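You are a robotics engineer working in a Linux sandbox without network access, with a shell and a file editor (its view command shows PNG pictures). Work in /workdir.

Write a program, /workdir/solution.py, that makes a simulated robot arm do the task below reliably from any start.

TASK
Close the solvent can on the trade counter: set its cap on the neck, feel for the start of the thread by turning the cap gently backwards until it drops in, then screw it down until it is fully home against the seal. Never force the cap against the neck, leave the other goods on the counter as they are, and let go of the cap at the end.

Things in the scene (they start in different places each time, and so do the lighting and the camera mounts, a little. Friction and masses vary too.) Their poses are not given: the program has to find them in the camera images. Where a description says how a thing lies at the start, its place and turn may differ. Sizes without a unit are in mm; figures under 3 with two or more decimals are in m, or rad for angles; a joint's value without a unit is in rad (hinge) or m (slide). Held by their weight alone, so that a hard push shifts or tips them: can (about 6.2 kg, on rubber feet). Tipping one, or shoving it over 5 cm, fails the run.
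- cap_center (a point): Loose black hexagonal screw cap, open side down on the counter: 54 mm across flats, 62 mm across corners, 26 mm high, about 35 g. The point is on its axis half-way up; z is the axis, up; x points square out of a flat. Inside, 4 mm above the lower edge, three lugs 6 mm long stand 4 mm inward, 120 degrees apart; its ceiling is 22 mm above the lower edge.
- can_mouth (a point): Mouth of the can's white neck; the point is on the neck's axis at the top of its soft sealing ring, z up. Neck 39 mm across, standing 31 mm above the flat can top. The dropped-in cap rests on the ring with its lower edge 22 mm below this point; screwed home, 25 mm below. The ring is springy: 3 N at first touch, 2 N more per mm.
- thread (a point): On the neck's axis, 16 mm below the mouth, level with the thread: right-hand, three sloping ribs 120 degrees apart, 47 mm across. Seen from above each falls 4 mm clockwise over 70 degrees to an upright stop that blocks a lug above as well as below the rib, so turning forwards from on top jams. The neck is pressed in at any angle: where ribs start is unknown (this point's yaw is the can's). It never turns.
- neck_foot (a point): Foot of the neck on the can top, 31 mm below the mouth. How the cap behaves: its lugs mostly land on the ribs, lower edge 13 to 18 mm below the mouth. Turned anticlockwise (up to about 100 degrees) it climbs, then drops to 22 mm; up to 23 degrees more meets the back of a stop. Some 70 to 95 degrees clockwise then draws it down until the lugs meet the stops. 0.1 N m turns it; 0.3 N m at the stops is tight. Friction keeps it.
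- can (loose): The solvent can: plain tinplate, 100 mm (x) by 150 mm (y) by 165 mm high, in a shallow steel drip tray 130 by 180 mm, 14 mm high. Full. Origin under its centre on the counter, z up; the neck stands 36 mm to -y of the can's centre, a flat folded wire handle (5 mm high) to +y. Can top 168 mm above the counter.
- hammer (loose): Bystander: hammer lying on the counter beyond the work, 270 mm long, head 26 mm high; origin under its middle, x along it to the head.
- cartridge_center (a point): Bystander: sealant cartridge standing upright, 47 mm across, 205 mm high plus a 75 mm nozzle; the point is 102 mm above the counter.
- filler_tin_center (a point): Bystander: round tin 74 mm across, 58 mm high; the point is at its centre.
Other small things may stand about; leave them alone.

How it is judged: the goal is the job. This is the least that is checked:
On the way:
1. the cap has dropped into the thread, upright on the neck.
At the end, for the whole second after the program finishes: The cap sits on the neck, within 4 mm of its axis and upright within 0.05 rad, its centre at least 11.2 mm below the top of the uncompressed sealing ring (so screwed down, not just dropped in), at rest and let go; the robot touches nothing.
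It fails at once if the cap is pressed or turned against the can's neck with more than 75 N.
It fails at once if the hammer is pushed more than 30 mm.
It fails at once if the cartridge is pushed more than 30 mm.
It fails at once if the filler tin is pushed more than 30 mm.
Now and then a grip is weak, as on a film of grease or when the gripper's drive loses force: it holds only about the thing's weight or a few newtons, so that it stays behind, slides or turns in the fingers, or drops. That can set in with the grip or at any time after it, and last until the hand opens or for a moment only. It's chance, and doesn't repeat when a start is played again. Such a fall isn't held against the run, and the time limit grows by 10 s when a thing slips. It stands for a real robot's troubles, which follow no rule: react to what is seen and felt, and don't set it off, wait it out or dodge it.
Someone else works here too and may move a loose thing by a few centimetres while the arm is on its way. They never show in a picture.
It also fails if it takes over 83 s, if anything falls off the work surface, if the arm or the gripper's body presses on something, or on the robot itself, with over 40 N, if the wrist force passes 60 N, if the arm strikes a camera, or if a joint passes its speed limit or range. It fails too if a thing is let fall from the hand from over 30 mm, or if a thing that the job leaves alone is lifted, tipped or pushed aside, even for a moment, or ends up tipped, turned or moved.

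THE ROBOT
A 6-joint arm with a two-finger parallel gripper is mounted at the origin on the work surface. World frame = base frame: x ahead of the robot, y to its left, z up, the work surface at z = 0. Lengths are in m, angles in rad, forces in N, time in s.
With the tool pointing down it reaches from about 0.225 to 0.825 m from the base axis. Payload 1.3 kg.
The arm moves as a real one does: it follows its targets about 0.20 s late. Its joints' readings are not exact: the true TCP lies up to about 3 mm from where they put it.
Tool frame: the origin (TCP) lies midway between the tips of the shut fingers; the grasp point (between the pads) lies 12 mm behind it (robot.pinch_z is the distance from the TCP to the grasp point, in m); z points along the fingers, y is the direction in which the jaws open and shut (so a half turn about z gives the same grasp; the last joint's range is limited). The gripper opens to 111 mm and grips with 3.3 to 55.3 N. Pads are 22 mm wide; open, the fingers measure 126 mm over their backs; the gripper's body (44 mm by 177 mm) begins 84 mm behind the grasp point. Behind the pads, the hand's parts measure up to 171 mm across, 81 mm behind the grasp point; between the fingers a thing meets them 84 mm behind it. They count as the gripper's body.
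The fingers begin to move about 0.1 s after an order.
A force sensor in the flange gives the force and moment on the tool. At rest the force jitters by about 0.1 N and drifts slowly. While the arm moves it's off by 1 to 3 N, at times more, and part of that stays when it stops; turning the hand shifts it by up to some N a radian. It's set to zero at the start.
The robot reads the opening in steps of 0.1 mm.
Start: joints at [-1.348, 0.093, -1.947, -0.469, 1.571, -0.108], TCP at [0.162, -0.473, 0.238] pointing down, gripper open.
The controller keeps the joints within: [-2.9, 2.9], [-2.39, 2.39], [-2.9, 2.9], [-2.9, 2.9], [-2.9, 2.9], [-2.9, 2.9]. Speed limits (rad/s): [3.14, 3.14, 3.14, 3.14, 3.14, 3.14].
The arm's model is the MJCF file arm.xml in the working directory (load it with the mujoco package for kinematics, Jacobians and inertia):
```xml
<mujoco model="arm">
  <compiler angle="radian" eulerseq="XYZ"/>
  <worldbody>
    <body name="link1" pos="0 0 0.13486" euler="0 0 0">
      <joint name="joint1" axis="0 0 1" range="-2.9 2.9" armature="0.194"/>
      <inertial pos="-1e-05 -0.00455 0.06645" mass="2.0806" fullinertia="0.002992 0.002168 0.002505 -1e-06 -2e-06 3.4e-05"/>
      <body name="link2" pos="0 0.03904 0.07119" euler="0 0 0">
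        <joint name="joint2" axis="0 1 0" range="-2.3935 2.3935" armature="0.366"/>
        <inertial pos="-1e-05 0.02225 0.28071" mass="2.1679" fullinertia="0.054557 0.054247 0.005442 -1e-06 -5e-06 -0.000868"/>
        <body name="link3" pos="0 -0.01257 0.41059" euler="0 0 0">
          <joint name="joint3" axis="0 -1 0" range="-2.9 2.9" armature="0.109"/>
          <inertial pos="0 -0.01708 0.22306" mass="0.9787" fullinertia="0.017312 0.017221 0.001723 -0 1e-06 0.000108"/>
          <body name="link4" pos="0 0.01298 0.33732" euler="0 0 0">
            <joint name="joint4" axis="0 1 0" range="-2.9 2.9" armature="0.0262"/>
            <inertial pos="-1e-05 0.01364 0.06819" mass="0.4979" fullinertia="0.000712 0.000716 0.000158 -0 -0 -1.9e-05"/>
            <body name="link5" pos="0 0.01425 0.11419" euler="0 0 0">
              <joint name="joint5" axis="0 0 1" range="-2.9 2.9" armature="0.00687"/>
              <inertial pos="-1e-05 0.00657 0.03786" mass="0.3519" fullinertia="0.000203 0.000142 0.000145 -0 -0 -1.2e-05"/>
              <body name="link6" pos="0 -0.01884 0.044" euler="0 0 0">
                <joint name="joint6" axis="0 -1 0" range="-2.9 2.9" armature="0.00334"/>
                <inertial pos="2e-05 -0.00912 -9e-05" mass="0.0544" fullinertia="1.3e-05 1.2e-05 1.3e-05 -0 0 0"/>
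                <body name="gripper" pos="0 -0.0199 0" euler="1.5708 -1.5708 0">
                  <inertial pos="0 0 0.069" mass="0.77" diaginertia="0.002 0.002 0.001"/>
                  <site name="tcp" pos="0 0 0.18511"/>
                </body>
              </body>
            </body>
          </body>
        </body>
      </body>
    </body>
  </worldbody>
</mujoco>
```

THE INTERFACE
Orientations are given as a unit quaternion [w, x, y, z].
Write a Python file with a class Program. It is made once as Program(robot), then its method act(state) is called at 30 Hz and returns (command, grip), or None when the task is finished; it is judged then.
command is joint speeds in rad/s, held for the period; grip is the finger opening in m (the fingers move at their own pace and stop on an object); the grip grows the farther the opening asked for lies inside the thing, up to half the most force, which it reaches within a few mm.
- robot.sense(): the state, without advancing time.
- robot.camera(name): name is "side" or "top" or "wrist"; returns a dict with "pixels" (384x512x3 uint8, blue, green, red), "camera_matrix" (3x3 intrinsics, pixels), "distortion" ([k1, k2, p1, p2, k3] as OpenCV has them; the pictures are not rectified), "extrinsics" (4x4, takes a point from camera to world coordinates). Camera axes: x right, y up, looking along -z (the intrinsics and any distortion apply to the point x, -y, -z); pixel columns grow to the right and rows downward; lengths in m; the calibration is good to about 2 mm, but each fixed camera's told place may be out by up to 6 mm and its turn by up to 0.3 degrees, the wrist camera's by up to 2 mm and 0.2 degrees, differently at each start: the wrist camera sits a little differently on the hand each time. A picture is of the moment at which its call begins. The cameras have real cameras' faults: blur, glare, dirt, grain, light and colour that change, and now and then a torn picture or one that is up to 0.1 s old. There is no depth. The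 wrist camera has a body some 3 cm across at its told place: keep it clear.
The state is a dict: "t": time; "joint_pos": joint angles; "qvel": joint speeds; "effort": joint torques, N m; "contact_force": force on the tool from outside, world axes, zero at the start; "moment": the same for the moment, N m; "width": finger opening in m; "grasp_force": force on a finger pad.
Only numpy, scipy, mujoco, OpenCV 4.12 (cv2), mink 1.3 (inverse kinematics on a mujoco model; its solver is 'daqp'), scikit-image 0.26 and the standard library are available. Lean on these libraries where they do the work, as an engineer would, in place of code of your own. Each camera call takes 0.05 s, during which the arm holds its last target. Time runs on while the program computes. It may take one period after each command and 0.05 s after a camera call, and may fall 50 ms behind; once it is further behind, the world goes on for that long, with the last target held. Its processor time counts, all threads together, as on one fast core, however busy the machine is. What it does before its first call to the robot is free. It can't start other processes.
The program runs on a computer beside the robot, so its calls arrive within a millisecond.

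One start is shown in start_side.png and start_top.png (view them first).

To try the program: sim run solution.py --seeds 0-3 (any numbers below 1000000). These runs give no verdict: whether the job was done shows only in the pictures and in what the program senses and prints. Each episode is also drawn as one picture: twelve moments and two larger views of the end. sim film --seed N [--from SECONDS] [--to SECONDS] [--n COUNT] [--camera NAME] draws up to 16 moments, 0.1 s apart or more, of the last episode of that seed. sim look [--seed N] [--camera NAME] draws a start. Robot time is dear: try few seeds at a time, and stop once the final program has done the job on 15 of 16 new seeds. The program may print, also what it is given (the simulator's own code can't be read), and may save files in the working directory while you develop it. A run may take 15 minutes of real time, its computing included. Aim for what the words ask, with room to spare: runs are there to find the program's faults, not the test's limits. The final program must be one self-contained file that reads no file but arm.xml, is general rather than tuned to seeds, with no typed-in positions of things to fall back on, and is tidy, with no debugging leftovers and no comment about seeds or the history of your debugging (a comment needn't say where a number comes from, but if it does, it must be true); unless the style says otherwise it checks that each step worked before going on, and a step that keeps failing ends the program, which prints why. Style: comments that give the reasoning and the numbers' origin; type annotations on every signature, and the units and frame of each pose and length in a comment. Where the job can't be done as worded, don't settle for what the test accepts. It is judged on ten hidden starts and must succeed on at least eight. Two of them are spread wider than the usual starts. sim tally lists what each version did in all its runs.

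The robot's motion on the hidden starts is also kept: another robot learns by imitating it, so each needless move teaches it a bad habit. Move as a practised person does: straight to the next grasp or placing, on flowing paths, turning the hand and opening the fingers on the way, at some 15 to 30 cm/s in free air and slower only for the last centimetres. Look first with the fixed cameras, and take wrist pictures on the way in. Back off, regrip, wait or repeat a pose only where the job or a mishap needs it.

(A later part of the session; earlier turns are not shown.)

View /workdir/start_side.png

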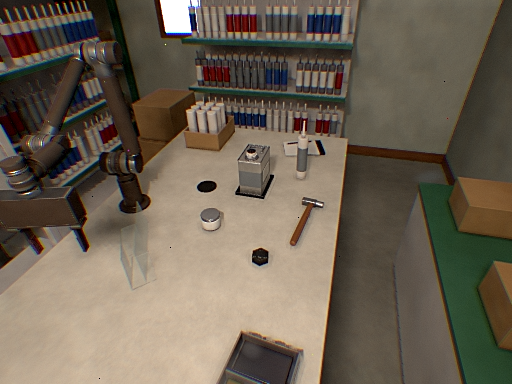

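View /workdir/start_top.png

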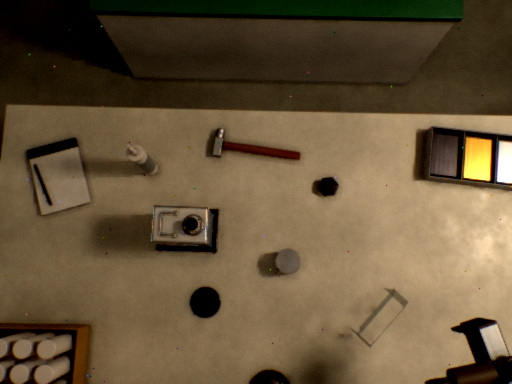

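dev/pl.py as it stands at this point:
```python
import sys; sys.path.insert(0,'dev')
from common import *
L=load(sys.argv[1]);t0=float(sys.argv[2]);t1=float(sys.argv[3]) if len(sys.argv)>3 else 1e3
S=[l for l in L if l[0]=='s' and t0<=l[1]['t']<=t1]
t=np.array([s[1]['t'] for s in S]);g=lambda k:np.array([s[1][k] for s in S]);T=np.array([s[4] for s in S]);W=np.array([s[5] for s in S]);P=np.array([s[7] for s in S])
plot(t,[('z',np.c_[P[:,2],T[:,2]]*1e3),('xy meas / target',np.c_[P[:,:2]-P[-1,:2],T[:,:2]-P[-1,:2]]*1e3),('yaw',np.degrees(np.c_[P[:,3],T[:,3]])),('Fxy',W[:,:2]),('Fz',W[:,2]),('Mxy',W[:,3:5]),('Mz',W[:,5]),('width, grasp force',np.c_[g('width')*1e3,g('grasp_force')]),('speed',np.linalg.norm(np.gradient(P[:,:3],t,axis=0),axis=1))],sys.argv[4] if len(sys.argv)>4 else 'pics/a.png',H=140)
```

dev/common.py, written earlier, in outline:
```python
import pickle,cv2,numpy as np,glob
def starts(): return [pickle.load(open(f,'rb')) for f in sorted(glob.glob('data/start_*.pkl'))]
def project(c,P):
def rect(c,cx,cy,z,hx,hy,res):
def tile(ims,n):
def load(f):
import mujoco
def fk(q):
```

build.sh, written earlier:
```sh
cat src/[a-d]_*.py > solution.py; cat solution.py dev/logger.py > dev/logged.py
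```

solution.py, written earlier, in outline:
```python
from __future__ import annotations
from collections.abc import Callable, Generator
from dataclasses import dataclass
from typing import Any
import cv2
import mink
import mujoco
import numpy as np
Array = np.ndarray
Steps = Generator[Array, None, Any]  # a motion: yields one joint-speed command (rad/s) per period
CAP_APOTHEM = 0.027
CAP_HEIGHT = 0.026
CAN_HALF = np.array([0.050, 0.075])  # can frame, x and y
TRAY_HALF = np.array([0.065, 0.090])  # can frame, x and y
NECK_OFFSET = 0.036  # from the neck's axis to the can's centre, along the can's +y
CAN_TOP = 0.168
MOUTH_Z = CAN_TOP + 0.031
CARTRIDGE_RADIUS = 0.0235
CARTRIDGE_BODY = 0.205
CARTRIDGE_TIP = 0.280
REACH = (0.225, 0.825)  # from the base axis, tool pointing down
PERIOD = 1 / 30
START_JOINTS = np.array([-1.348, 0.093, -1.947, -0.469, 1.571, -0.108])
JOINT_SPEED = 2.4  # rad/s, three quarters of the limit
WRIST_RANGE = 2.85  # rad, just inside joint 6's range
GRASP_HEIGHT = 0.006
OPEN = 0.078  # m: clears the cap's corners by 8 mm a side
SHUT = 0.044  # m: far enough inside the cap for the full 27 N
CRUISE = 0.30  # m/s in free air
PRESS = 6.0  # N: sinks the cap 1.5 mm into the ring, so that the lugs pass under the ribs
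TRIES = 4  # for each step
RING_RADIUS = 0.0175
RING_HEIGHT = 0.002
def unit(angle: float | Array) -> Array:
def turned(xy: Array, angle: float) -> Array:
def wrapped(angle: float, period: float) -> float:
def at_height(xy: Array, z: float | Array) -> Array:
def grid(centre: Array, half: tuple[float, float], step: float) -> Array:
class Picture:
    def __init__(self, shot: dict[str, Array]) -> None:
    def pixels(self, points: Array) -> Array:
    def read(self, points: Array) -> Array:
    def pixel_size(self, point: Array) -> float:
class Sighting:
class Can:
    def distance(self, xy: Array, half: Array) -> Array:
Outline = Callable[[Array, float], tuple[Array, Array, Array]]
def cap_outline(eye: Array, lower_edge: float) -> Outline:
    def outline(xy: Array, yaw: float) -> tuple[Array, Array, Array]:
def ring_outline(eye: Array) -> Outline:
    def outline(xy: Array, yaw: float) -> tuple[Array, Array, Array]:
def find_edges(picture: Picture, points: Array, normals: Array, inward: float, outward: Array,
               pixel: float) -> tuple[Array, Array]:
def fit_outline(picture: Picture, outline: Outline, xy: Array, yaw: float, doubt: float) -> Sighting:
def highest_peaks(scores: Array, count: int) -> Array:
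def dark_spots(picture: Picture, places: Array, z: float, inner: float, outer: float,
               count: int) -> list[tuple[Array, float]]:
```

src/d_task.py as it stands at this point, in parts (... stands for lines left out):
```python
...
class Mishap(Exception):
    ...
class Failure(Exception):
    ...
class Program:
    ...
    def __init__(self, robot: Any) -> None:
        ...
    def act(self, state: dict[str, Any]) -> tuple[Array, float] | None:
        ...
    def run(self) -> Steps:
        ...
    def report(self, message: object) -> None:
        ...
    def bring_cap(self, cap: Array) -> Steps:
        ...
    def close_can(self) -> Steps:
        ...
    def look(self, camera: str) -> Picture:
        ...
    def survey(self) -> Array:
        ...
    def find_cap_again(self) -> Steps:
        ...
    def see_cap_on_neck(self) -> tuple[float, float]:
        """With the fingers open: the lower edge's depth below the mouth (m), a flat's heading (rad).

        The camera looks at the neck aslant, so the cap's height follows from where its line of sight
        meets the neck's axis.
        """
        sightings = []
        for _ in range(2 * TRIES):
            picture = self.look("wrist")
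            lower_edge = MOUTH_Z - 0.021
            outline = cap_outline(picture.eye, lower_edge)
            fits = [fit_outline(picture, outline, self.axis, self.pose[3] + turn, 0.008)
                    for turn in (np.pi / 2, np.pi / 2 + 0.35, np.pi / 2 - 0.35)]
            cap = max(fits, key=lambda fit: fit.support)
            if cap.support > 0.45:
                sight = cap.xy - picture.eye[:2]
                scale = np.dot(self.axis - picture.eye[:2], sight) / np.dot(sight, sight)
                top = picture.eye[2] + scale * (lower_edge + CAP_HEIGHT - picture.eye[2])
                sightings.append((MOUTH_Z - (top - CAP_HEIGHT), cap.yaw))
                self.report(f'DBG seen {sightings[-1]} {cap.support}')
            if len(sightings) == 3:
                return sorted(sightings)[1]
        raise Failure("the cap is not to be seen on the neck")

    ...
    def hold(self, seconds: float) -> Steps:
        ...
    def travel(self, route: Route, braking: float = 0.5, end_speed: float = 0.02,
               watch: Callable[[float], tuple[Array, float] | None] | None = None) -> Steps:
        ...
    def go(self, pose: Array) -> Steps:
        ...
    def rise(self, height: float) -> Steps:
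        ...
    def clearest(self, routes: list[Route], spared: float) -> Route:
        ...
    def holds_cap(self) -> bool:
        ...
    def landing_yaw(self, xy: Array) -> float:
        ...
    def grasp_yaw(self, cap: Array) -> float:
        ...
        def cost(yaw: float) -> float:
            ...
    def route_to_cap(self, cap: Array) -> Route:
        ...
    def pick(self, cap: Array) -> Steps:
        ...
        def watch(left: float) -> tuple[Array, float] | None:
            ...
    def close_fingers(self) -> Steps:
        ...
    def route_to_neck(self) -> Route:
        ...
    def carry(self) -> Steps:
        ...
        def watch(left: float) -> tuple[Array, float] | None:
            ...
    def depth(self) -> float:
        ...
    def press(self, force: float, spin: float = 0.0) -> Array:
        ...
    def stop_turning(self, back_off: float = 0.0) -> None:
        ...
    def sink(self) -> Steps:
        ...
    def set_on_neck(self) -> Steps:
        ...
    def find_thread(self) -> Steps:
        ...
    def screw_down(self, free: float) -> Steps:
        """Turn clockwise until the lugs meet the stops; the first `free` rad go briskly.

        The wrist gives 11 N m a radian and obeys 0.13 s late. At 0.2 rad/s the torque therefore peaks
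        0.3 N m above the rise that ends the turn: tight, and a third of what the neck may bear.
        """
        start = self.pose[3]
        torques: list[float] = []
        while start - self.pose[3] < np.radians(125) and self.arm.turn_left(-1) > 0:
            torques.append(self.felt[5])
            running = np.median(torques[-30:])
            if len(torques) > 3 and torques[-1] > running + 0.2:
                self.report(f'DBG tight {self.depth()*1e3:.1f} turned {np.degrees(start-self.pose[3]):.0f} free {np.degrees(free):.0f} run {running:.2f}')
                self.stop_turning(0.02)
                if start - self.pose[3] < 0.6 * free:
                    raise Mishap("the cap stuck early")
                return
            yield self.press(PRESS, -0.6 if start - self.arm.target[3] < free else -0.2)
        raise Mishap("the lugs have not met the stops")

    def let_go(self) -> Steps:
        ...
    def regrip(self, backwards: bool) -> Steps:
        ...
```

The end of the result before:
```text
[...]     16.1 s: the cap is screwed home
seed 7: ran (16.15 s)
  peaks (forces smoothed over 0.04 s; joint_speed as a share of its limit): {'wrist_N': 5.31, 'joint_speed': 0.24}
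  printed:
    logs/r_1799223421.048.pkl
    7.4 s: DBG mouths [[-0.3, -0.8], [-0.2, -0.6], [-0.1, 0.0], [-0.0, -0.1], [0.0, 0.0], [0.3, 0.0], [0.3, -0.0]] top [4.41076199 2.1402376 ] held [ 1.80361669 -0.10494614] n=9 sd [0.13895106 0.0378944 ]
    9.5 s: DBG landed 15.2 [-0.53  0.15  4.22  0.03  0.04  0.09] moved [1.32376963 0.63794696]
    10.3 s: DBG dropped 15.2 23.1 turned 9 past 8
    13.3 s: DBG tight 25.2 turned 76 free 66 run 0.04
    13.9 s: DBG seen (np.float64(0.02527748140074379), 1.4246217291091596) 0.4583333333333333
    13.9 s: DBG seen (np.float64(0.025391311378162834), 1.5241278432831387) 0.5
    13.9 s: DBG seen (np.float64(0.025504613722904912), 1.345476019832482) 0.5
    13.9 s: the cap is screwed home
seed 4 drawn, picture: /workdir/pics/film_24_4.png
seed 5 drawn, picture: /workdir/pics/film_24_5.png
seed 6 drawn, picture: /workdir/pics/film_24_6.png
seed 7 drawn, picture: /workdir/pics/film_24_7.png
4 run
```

```bash
cd /workdir; python dev/pl.py logs/r_1799223421.082.pkl 0 40 pics/a.png
```

View /workdir/pics/a.png

View /workdir/pics/film_24_7.png

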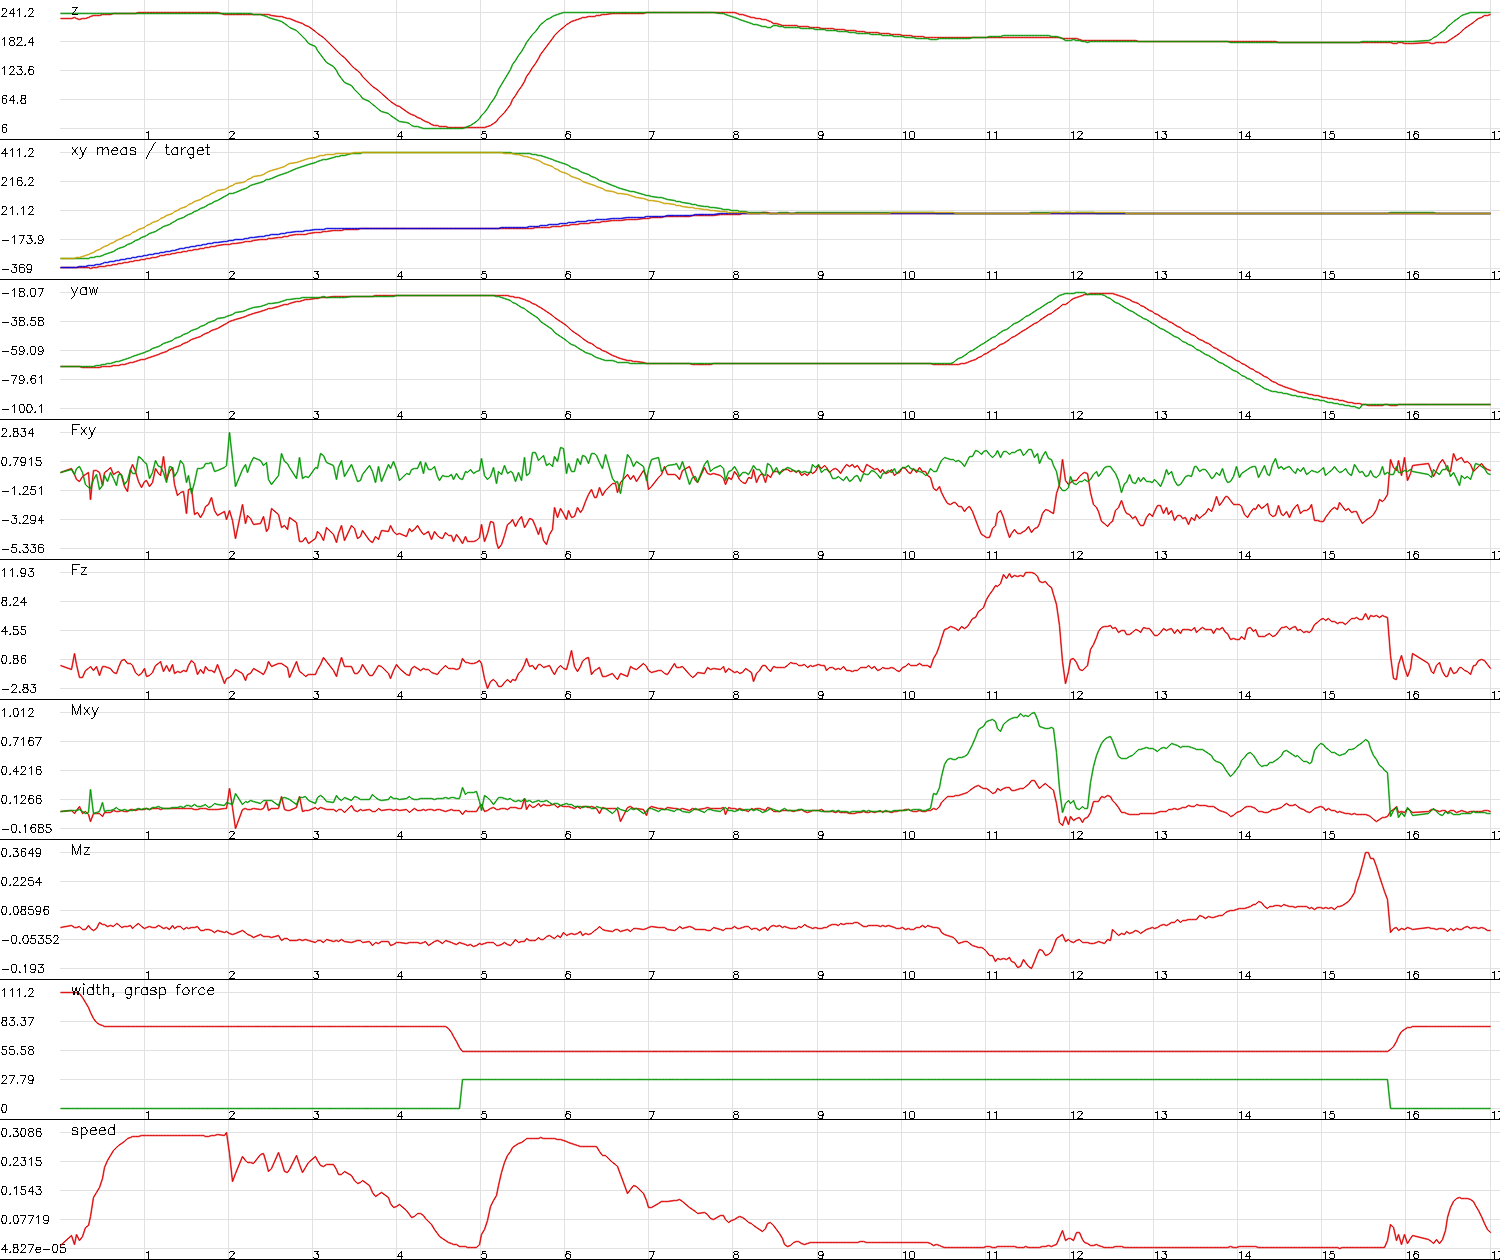

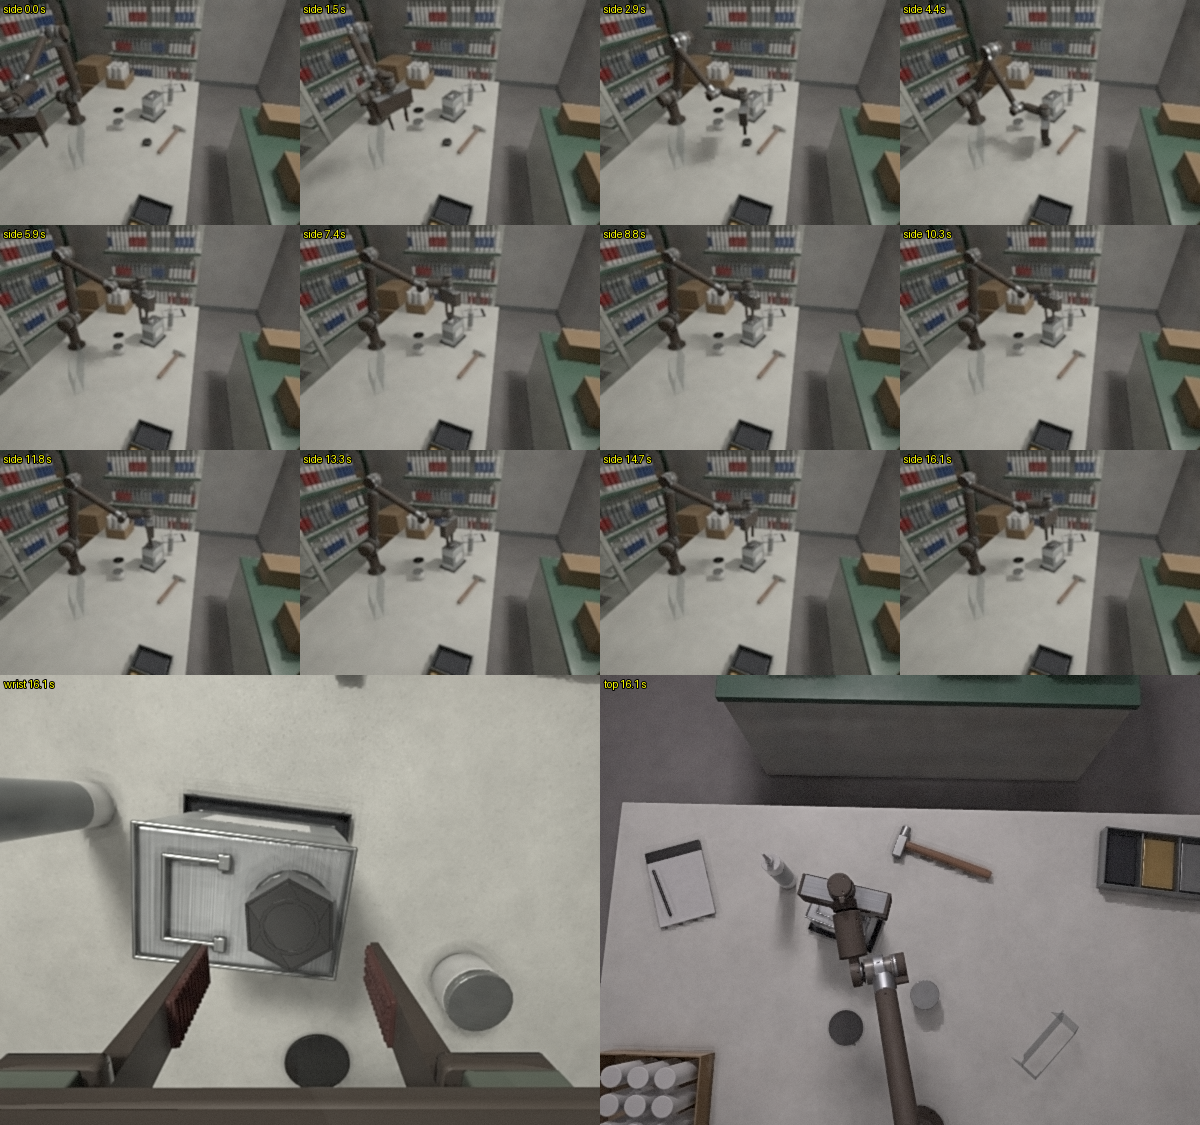

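```bash
cd /workdir; sed -i 's/running + 0.2:/running + 0.25:/; /DBG seen/d' src/d_task.py
python - <<'E'
s=open('src/d_task.py').read()
s=s.replace("                return sorted(sightings)[1]","                self.report(f'DBG seen {np.round(sightings,4).tolist()} {cap.support:.2f}')\n                return sorted(sightings)[1]")
open('src/d_task.py','w').write(s)
E
sh dev/build.sh; sim run dev/logged.py --seeds 8-19 | grep -v -e drawn -e printed | sed 's/(forces smoothed.*limit)//'
```

```text
seed 8: ran (18.77 s, 0.07 s of it while the program computed)
  peaks : {'wrist_N': 12.46, 'joint_speed': 0.43}; upsets: ['cap was moved 16 mm at 3.1 s']
    logs/r_1799223483.409.pkl
    8.4 s: DBG mouths [[0.3, -0.2], [0.1, -0.3], [0.0, 0.0], [-0.0, 0.3], [-0.1, 0.3]] top [ 3.96196139 -3.30689312] held [-0.39084991  0.08526158] n=8 sd [0.05588873 0.02464719]
    10.7 s: DBG landed 18.0 [-1.63  0.57  4.79  0.16  0.37 -0.03] moved [ 0.87527334 -0.27646084]
    12.9 s: DBG dropped 15.0 22.8 turned 65 past 10
    15.9 s: DBG tight 25.3 turned 78 free 68 run 0.10
    16.5 s: DBG seen [[0.0251, 0.1134], [0.0249, 0.1126], [0.0251, 0.1131]] 0.79
    16.5 s: the cap is screwed home
seed 9: ran (18.51 s, 0.07 s of it while the program computed)
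  peaks : {'wrist_N': 10.47, 'joint_speed': 0.4}; upsets: ['cap was moved 22 mm at 3.5 s']
    logs/r_1799223483.613.pkl
    2.4 s: the cap is not where it was
    4.0 s: the cap is not where it was
    8.8 s: DBG mouths [[0.4, -0.8], [0.4, -0.4], [0.1, 0.0], [0.0, 0.3], [-0.0, 0.0], [-0.0, -0.1]] top [10.41085393  1.91036157] held [-1.45079534 -1.3212877 ] n=9 sd [0.06177058 0.0824542 ]
    10.8 s: DBG landed 16.4 [-1.79  0.67  4.7   0.18  0.43 -0.04] moved [ 0.83037605 -0.29816797]
    12.6 s: DBG dropped 14.8 22.9 turned 47 past 10
    15.7 s: DBG tight 25.3 turned 78 free 68 run 0.12
    16.3 s: DBG seen [[0.0253, -0.2247], [0.0253, -0.2228], [0.0254, -0.2261]] 0.94
    16.3 s: the cap is screwed home
seed 10: ran (18.79 s, 0.07 s of it while the program computed)
  peaks : {'wrist_N': 7.32, 'joint_speed': 0.27}
    logs/r_1799223483.266.pkl
    8.6 s: DBG mouths [[0.3, -0.0], [0.1, -0.4], [0.1, 0.1], [0.0, 0.5], [-0.2, 0.0], [-0.3, -0.3]] top [ 2.40243053 -2.82964449] held [0.27397527 0.63132784] n=9 sd [0.03195713 0.03347331]
    11.0 s: DBG landed 22.8 [-2.46  1.36  3.92  0.28  0.49  0.01] moved [ 0.34945521 -0.13170477]
    11.9 s: DBG backstop 22.8 23.3 turned 4
    15.9 s: DBG tight 25.4 turned 96 free 78 run 0.04
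    16.5 s: DBG seen [[0.0257, -1.3923], [0.0256, -1.3918], [0.0256, -1.3943]] 0.73
    16.5 s: the cap is screwed home
seed 11: ran (16.6 s, 0.05 s of it while the program computed)
  peaks : {'wrist_N': 9.92, 'joint_speed': 0.38}
    logs/r_1799223483.404.pkl
    7.7 s: DBG mouths [[-0.3, -1.7], [-0.1, -1.3], [-0.1, -0.8], [0.0, -0.5], [-0.1, -0.2], [-0.1, 0.0], [0.0, 0.2], [0.3, 0.5]] top [-1.97151438  5.13949484] held [ 0.25264208 -1.44902743] n=9 sd [0.03936802 0.02026096]
    9.6 s: DBG landed 14.6 [-1.37 -0.87  4.46 -0.09  0.38  0.  ] moved [0.67006353 0.68386619]
    10.8 s: DBG dropped 14.4 23.0 turned 24 past 11
    13.8 s: DBG tight 25.4 turned 78 free 69 run 0.12
    14.3 s: DBG seen [[0.0242, 1.8728], [0.0242, 1.8701], [0.0242, 1.8696]] 0.96
    14.3 s: the cap is screwed home
seed 12: ran (19.58 s)
  peaks : {'wrist_N': 11.73, 'joint_speed': 0.39}
    logs/r_1799223528.452.pkl
    8.9 s: DBG mouths [[0.4, 0.0], [0.3, -0.5], [0.0, -0.4], [-0.2, 0.7], [-0.2, 0.2]] top [3.05495623 3.78424812] held [ 0.3570094  -0.33994176] n=9 sd [0.17560309 0.0397454 ]
    11.0 s: DBG landed 18.1 [-2.42 -0.08  4.91  0.12  0.49 -0.01] moved [ 0.70576954 -0.42517014]
    13.6 s: DBG dropped 14.9 22.9 turned 77 past 11
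    16.7 s: DBG tight 25.2 turned 79 free 69 run 0.12
    17.3 s: DBG seen [[0.0237, 0.3762], [0.024, 0.3805], [0.0243, 0.3788]] 0.81
    17.3 s: the cap is screwed home
seed 13: ran (20.37 s)
  peaks : {'wrist_N': 11.87, 'joint_speed': 0.6}; upsets: ['cap was moved 32 mm at 3.1 s']
    logs/r_1799223534.750.pkl
    3.8 s: the cap is not where it was
    10.3 s: DBG mouths [[0.5, -0.6], [0.2, -0.5], [-0.0, 0.0], [0.0, 0.4], [0.1, 0.0], [-0.1, -0.1]] top [ 5.25859418 -0.47012373] held [ 0.56650551 -1.68300796] n=9 sd [0.07569436 0.08118999]
    12.4 s: DBG landed 16.9 [-1.96  0.66  4.27  0.09  0.34 -0.03] moved [ 0.87742459 -0.43446206]
    14.4 s: DBG dropped 15.0 23.0 turned 53 past 9
    17.5 s: DBG tight 25.1 turned 79 free 67 run 0.08
    18.1 s: DBG seen [[0.0261, -0.0866], [0.0263, -0.0816], [0.0262, -0.0803]] 0.83
    18.1 s: the cap is screwed home
seed 14: ran (19.25 s)
  peaks : {'wrist_N': 13.41, 'joint_speed': 0.36}
    logs/r_1799223537.121.pkl
    8.3 s: DBG mouths [[0.4, -0.3], [0.5, -0.2], [0.0, -0.0], [0.0, 0.1], [-0.1, 0.2], [-0.0, 0.0]] top [3.81642001 4.11367972] held [ 1.68397701 -1.11055223] n=9 sd [0.02926754 0.03631839]
    10.2 s: DBG landed 13.9 [-0.54  0.01  3.96  0.01  0.18 -0.01] moved [ 1.07625916 -0.28629938]
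    13.4 s: DBG dropped 13.9 22.8 turned 92 past 11
    16.4 s: DBG tight 25.3 turned 79 free 69 run 0.08
    17.0 s: DBG seen [[0.0245, 0.7588], [0.0244, 0.7603], [0.0245, 0.7566]] 0.81
    17.0 s: the cap is screwed home
seed 15: ran (16.53 s)
  peaks : {'wrist_N': 6.88, 'joint_speed': 0.39}
    logs/r_1799223537.881.pkl
    7.6 s: DBG mouths [[-0.3, 0.2], [-0.2, 0.1], [-0.1, 0.1], [0.0, 0.0], [0.1, -0.2], [0.3, -0.3]] top [-2.21761392 10.04911679] held [0.11603407 1.24885796] n=8 sd [0.05222462 0.02145504]
    9.5 s: DBG landed 14.6 [-1.76 -0.76  4.74 -0.13  0.42 -0.01] moved [0.73777385 0.39839666]
    10.7 s: DBG dropped 14.4 23.1 turned 25 past 11
    13.7 s: DBG tight 25.2 turned 78 free 69 run 0.04
    14.3 s: DBG seen [[0.0244, 1.7423], [0.0243, 1.7256], [0.0241, 1.7242]] 0.83
    14.3 s: the cap is screwed home
seed 16: ran (18.08 s)
  peaks : {'wrist_N': 11.06, 'joint_speed': 0.49}; upsets: ['cap was moved 20 mm at 1.8 s']
    logs/r_1799223582.835.pkl
    2.2 s: the cap is not where it was
    7.2 s: DBG mouths [[-0.2, -0.2], [0.1, 0.1], [0.0, 0.0], [-0.1, 0.3], [-0.2, -0.1], [0.0, -0.1], [0.7, 0.3]] top [ 1.96117768 -2.03306397] held [-1.17556527 -0.13602172] n=7 sd [0.08943351 0.03623871]
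    9.5 s: DBG landed 18.1 [-1.92  0.12  4.52  0.03  0.38  0.  ] moved [0.78971661 0.17838745]
    12.1 s: DBG dropped 14.9 22.9 turned 75 past 9
    15.2 s: DBG tight 25.3 turned 79 free 67 run 0.11
    15.8 s: DBG seen [[0.0252, 2.1948], [0.0252, 2.1963], [0.0252, 2.2015]] 0.92
    15.8 s: the cap is screwed home
seed 17: ran (18.1 s)
  peaks : {'wrist_N': 13.69, 'joint_speed': 0.41}
    logs/r_1799223585.159.pkl
    7.2 s: DBG mouths [[-0.1, 0.3], [0.1, 0.7], [-0.1, 0.0], [0.0, -0.1], [0.2, -0.0]] top [-3.28728825 10.43810809] held [-1.34189399 -0.29499518] n=8 sd [0.02869849 0.01996804]
    9.3 s: DBG landed 14.6 [-1.45 -0.43  3.66 -0.03  0.39  0.07] moved [0.62951376 0.06421877]
    12.2 s: DBG dropped 14.6 22.6 turned 80 past 9
    15.2 s: DBG tight 25.2 turned 77 free 67 run 0.09
    15.8 s: DBG seen [[0.0263, 2.4166], [0.026, 2.4184], [0.0264, 2.4183]] 0.60
    15.8 s: the cap is screwed home
seed 18: ran (20.03 s)
  peaks : {'wrist_N': 14.6, 'joint_speed': 0.52}; upsets: ['cap was moved 35 mm at 3.0 s']
    logs/r_1799223590.893.pkl
    3.3 s: the cap is not where it was
    8.9 s: DBG mouths [[0.4, -0.4], [0.2, -0.5], [0.0, 0.0], [-0.1, 0.3], [-0.1, 0.3]] top [7.98938936 4.39378625] held [-0.57846595 -0.81261477] n=8 sd [0.15068703 0.0187944 ]
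    11.0 s: DBG landed 13.8 [-1.27  0.88  4.08  0.12  0.24  0.  ] moved [ 0.93721765 -0.28743898]
    14.1 s: DBG dropped 13.8 22.6 turned 89 past 9
    17.2 s: DBG tight 25.4 turned 78 free 67 run 0.10
    17.8 s: DBG seen [[0.0235, 0.5245], [0.0238, 0.5163], [0.0236, 0.5202]] 0.83
    17.8 s: the cap is screwed home
seed 19: ran (18.77 s)
  peaks : {'wrist_N': 9.98, 'joint_speed': 0.46}
    logs/r_1799223593.587.pkl
    8.3 s: DBG mouths [[0.0, 0.0], [-0.3, -0.2], [-0.2, -0.4], [0.0, 0.1], [0.3, 0.3]] top [ 5.40767611 12.57326708] held [1.85312437 0.34961571] n=10 sd [0.05216866 0.03931263]
    10.4 s: DBG landed 17.6 [-1.62 -0.25  4.34 -0.09  0.35 -0.05] moved [0.91397982 0.47132185]
    12.8 s: DBG dropped 14.9 22.9 turned 60 past 11
    15.9 s: DBG tight 25.3 turned 78 free 69 run 0.09
    16.5 s: DBG seen [[0.0257, 2.2552], [0.0257, 2.2658], [0.0256, 2.2569]] 0.90
    16.5 s: the cap is screwed home
12 run
```

```bash
cd /workdir; cat > dev/inject.py <<'E'

import os as _os, json as _js, glob as _gl
_Logged=Program
class Program(_Logged):
    def __init__(s,r):
        s._sc={}
        for f in sorted(_gl.glob('queue/*.json')):
            try: _os.rename(f,f+'.done'); s._sc=_js.load(open(f+'.done')); break
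            except OSError: pass
        print('SCENARIO',s._sc); s._t0=None; s._phase={}; s._over=False; s._aimed=False
        super().__init__(r)
    def _mark(s,n): s._phase.setdefault(n,s.state['t'])
    def carry(s,*a):
        s._mark('carry'); return (yield from super().carry(*a))
    def find_thread(s):
        s._mark('thread'); return (yield from super().find_thread())
    def screw_down(s,f):
        s._mark('screw'); return (yield from super().screw_down(f))
    def set_on_neck(s):
        s._mark('land')
        if 'aim' in s._sc and not s._aimed:
            s._aimed=True; d=np.array(s._sc['aim'])*1e-3
            yield from s.go(s.arm.target+np.r_[d,0,0]); s.can.neck=s.can.neck+d
        return (yield from super().set_on_neck())
    def act(s,st):
        o=super().act(st); c=s._sc
        if o is None or 'phase' not in c or c['phase'] not in s._phase or s._over: return o
        t=st['t']-s._phase[c['phase']]-c['after']
        if t<0: return o
        if t>c['for'] or o[1]==OPEN: s._over=True; return o
        return o[0],st['width']+c['slack']*1e-3 if c.get('rel') else .0539+c['slack']*1e-3
E
cat > dev/q.py <<'E'
import sys,json,os,shutil
shutil.rmtree('queue',ignore_errors=True);os.mkdir('queue')
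for i,s in enumerate(eval(sys.argv[1])): json.dump(s,open(f'queue/{i:02d}.json','w'))
E
echo 'cat dev/logged.py dev/inject.py > dev/injected.py' >> dev/build.sh
cat > dev/r.sh <<'E'
sim run $1 --seeds $2 | grep -v -e drawn -e printed | sed 's/(forces smoothed.*limit)//'
E
sh dev/build.sh; python dev/q.py "[dict(aim=a) for a in ([2.5,0],[0,-3.5],[-3.5,2],[4,5])]"; sh dev/r.sh dev/injected.py 20-23 | grep -v -e mouths -e seen
```

```text
seed 20: ran (21.67 s)
  peaks : {'wrist_N': 7.5, 'joint_speed': 0.3}; upsets: ['cap was moved 26 mm at 2.8 s']
    SCENARIO {'aim': [-3.5, 2]}
    logs/r_1799223707.714.pkl
    3.5 s: the cap is not where it was
    12.6 s: DBG landed 22.8 [ 1.71 -1.6   4.73 -0.37 -0.44  0.01] moved [ 1.62119663 -1.04604963]
    14.8 s: DBG backstop 22.8 23.8 turned 24
    18.8 s: DBG tight 25.2 turned 96 free 78 run -0.03
    19.4 s: the cap is screwed home
seed 21: ran (20.23 s)
  peaks : {'wrist_N': 7.27, 'joint_speed': 0.26}
    SCENARIO {'aim': [2.5, 0]}
    logs/r_1799223707.587.pkl
    11.9 s: DBG landed 22.4 [-6.15  2.22  4.72  0.52  1.11 -0.01] moved [-0.80022535 -0.72475274]
    13.4 s: DBG backstop 22.4 22.9 turned 13
    17.4 s: DBG tight 25.4 turned 96 free 78 run 0.02
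    18.0 s: the cap is screwed home
seed 22: ran (10.43 s)
  peaks : {'wrist_N': 4.56, 'joint_speed': 0.23}
    SCENARIO {'aim': [0, -3.5]}
    logs/r_1799223707.602.pkl
    9.1 s: DBG landed 3.3 [-1.52 -1.21  3.92 -0.04  0.38  0.03] moved [0.50238571 0.1192726 ]
    9.1 s: the cap stands on the mouth
    9.1 s: giving up: the cap will not go onto the neck
seed 23: ran (11.8 s)
  peaks : {'wrist_N': 2.22, 'joint_speed': 0.45}; upsets: ['cap was moved 27 mm at 2.6 s']
    SCENARIO {'aim': [4, 5]}
    logs/r_1799223708.049.pkl
    2.9 s: the cap is not where it was
    10.5 s: giving up: the wrist camera does not show the can's mouth
4 run
```

```bash
cd /workdir; cat > dev/show.py <<'E'
import sys; sys.path.insert(0,'dev')
from common import *
L=load(sys.argv[1]);C=[l for l in L if l[0]=='c' and float(sys.argv[2])<=l[3]['t']<=float(sys.argv[3])]
n=int(sys.argv[4]) if len(sys.argv)>4 else 12
C=[C[i] for i in sorted(set(np.linspace(0,len(C)-1,n).round().astype(int)))];ims=[]
for l in C:
    im=(255*(l[2]['pixels']/255)**.7).astype(np.uint8);cv2.putText(im,f"{l[1]} {l[3]['t']:.2f}",(5,20),0,.6,(0,255,255),2);ims.append(im)
cv2.imwrite('pics/a.png',tile(ims,4))
E
python dev/show.py logs/r_1799223708.049.pkl 5 8.8 8
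```

View /workdir/pics/a.png

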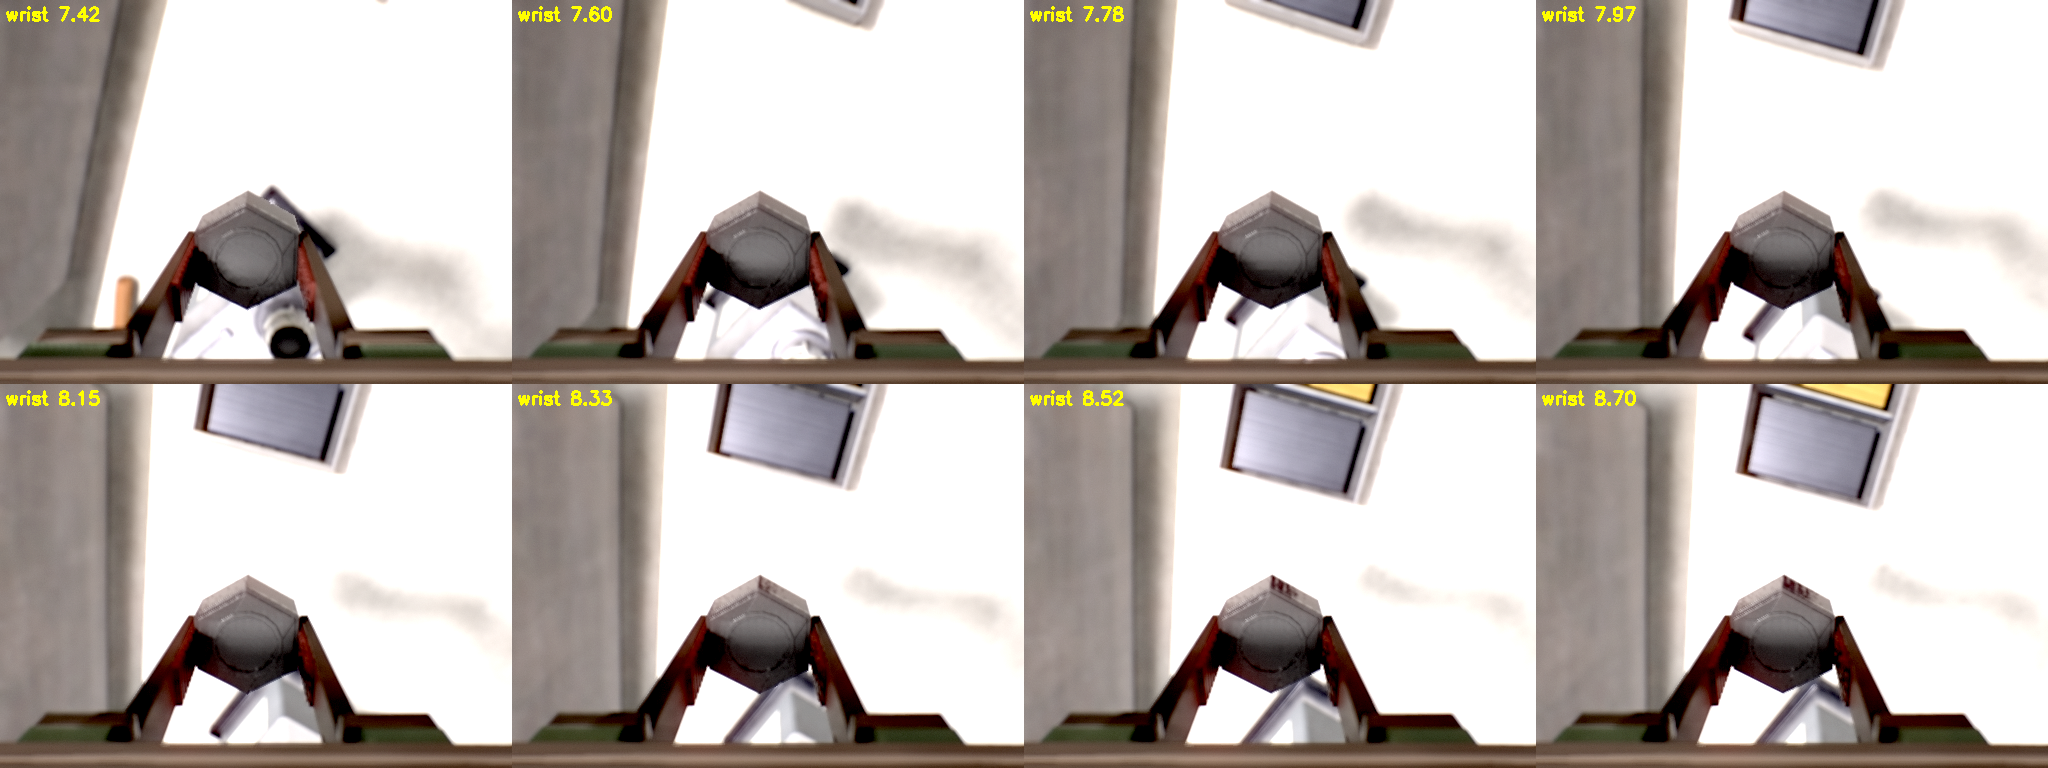

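```bash
cd /workdir; cat > dev/t10.py <<'E'
import sys; sys.path.insert(0,'dev'); sys.path.insert(0,'.')
from common import *
from solution import *
L=load('logs/r_1799223708.049.pkl');c=[l for l in L if l[0]=='c'][0][2];p=Picture(c);G=grid(np.array([.53,0]),(.33,.5),.003)
can=find_can(p,G);print(can,dark_spots(p,G,MOUTH_Z,.014,.024,12))
im=cv2.resize(c['pixels'],None,fx=3,fy=3,interpolation=cv2.INTER_CUBIC)
cv2.circle(im,tuple((p.pixels(at_height(can.neck,MOUTH_Z))*3+1).astype(int).tolist()),4,(0,0,255),-1);cv2.imwrite('pics/a.png',im)
E
python dev/t10.py
```

View /workdir/pics/a.png

```text
Can(neck=array([ 0.728, -0.452]), yaw=1.4660765716752369) [(array([0.725, 0.184]), 0.7232813835144043), (array([0.689, 0.211]), 0.6553034782409668), (array([ 0.53 , -0.128]), 0.5801658630371094), (array([0.749, 0.004]), 0.5597579479217529), (array([ 0.587, -0.02 ]), 0.5435147285461426), (array([ 0.728, -0.452]), 0.4975771903991699), (array([0.533, 0.388]), 0.4186978340148926), (array([0.728, 0.118]), 0.4008312225341797), (array([0.728, 0.145]), 0.37158966064453125), (array([ 0.554, -0.077]), 0.35766029357910156), (array([ 0.62 , -0.146]), 0.35163068771362305), (array([0.74 , 0.046]), 0.34655332565307617)]
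```

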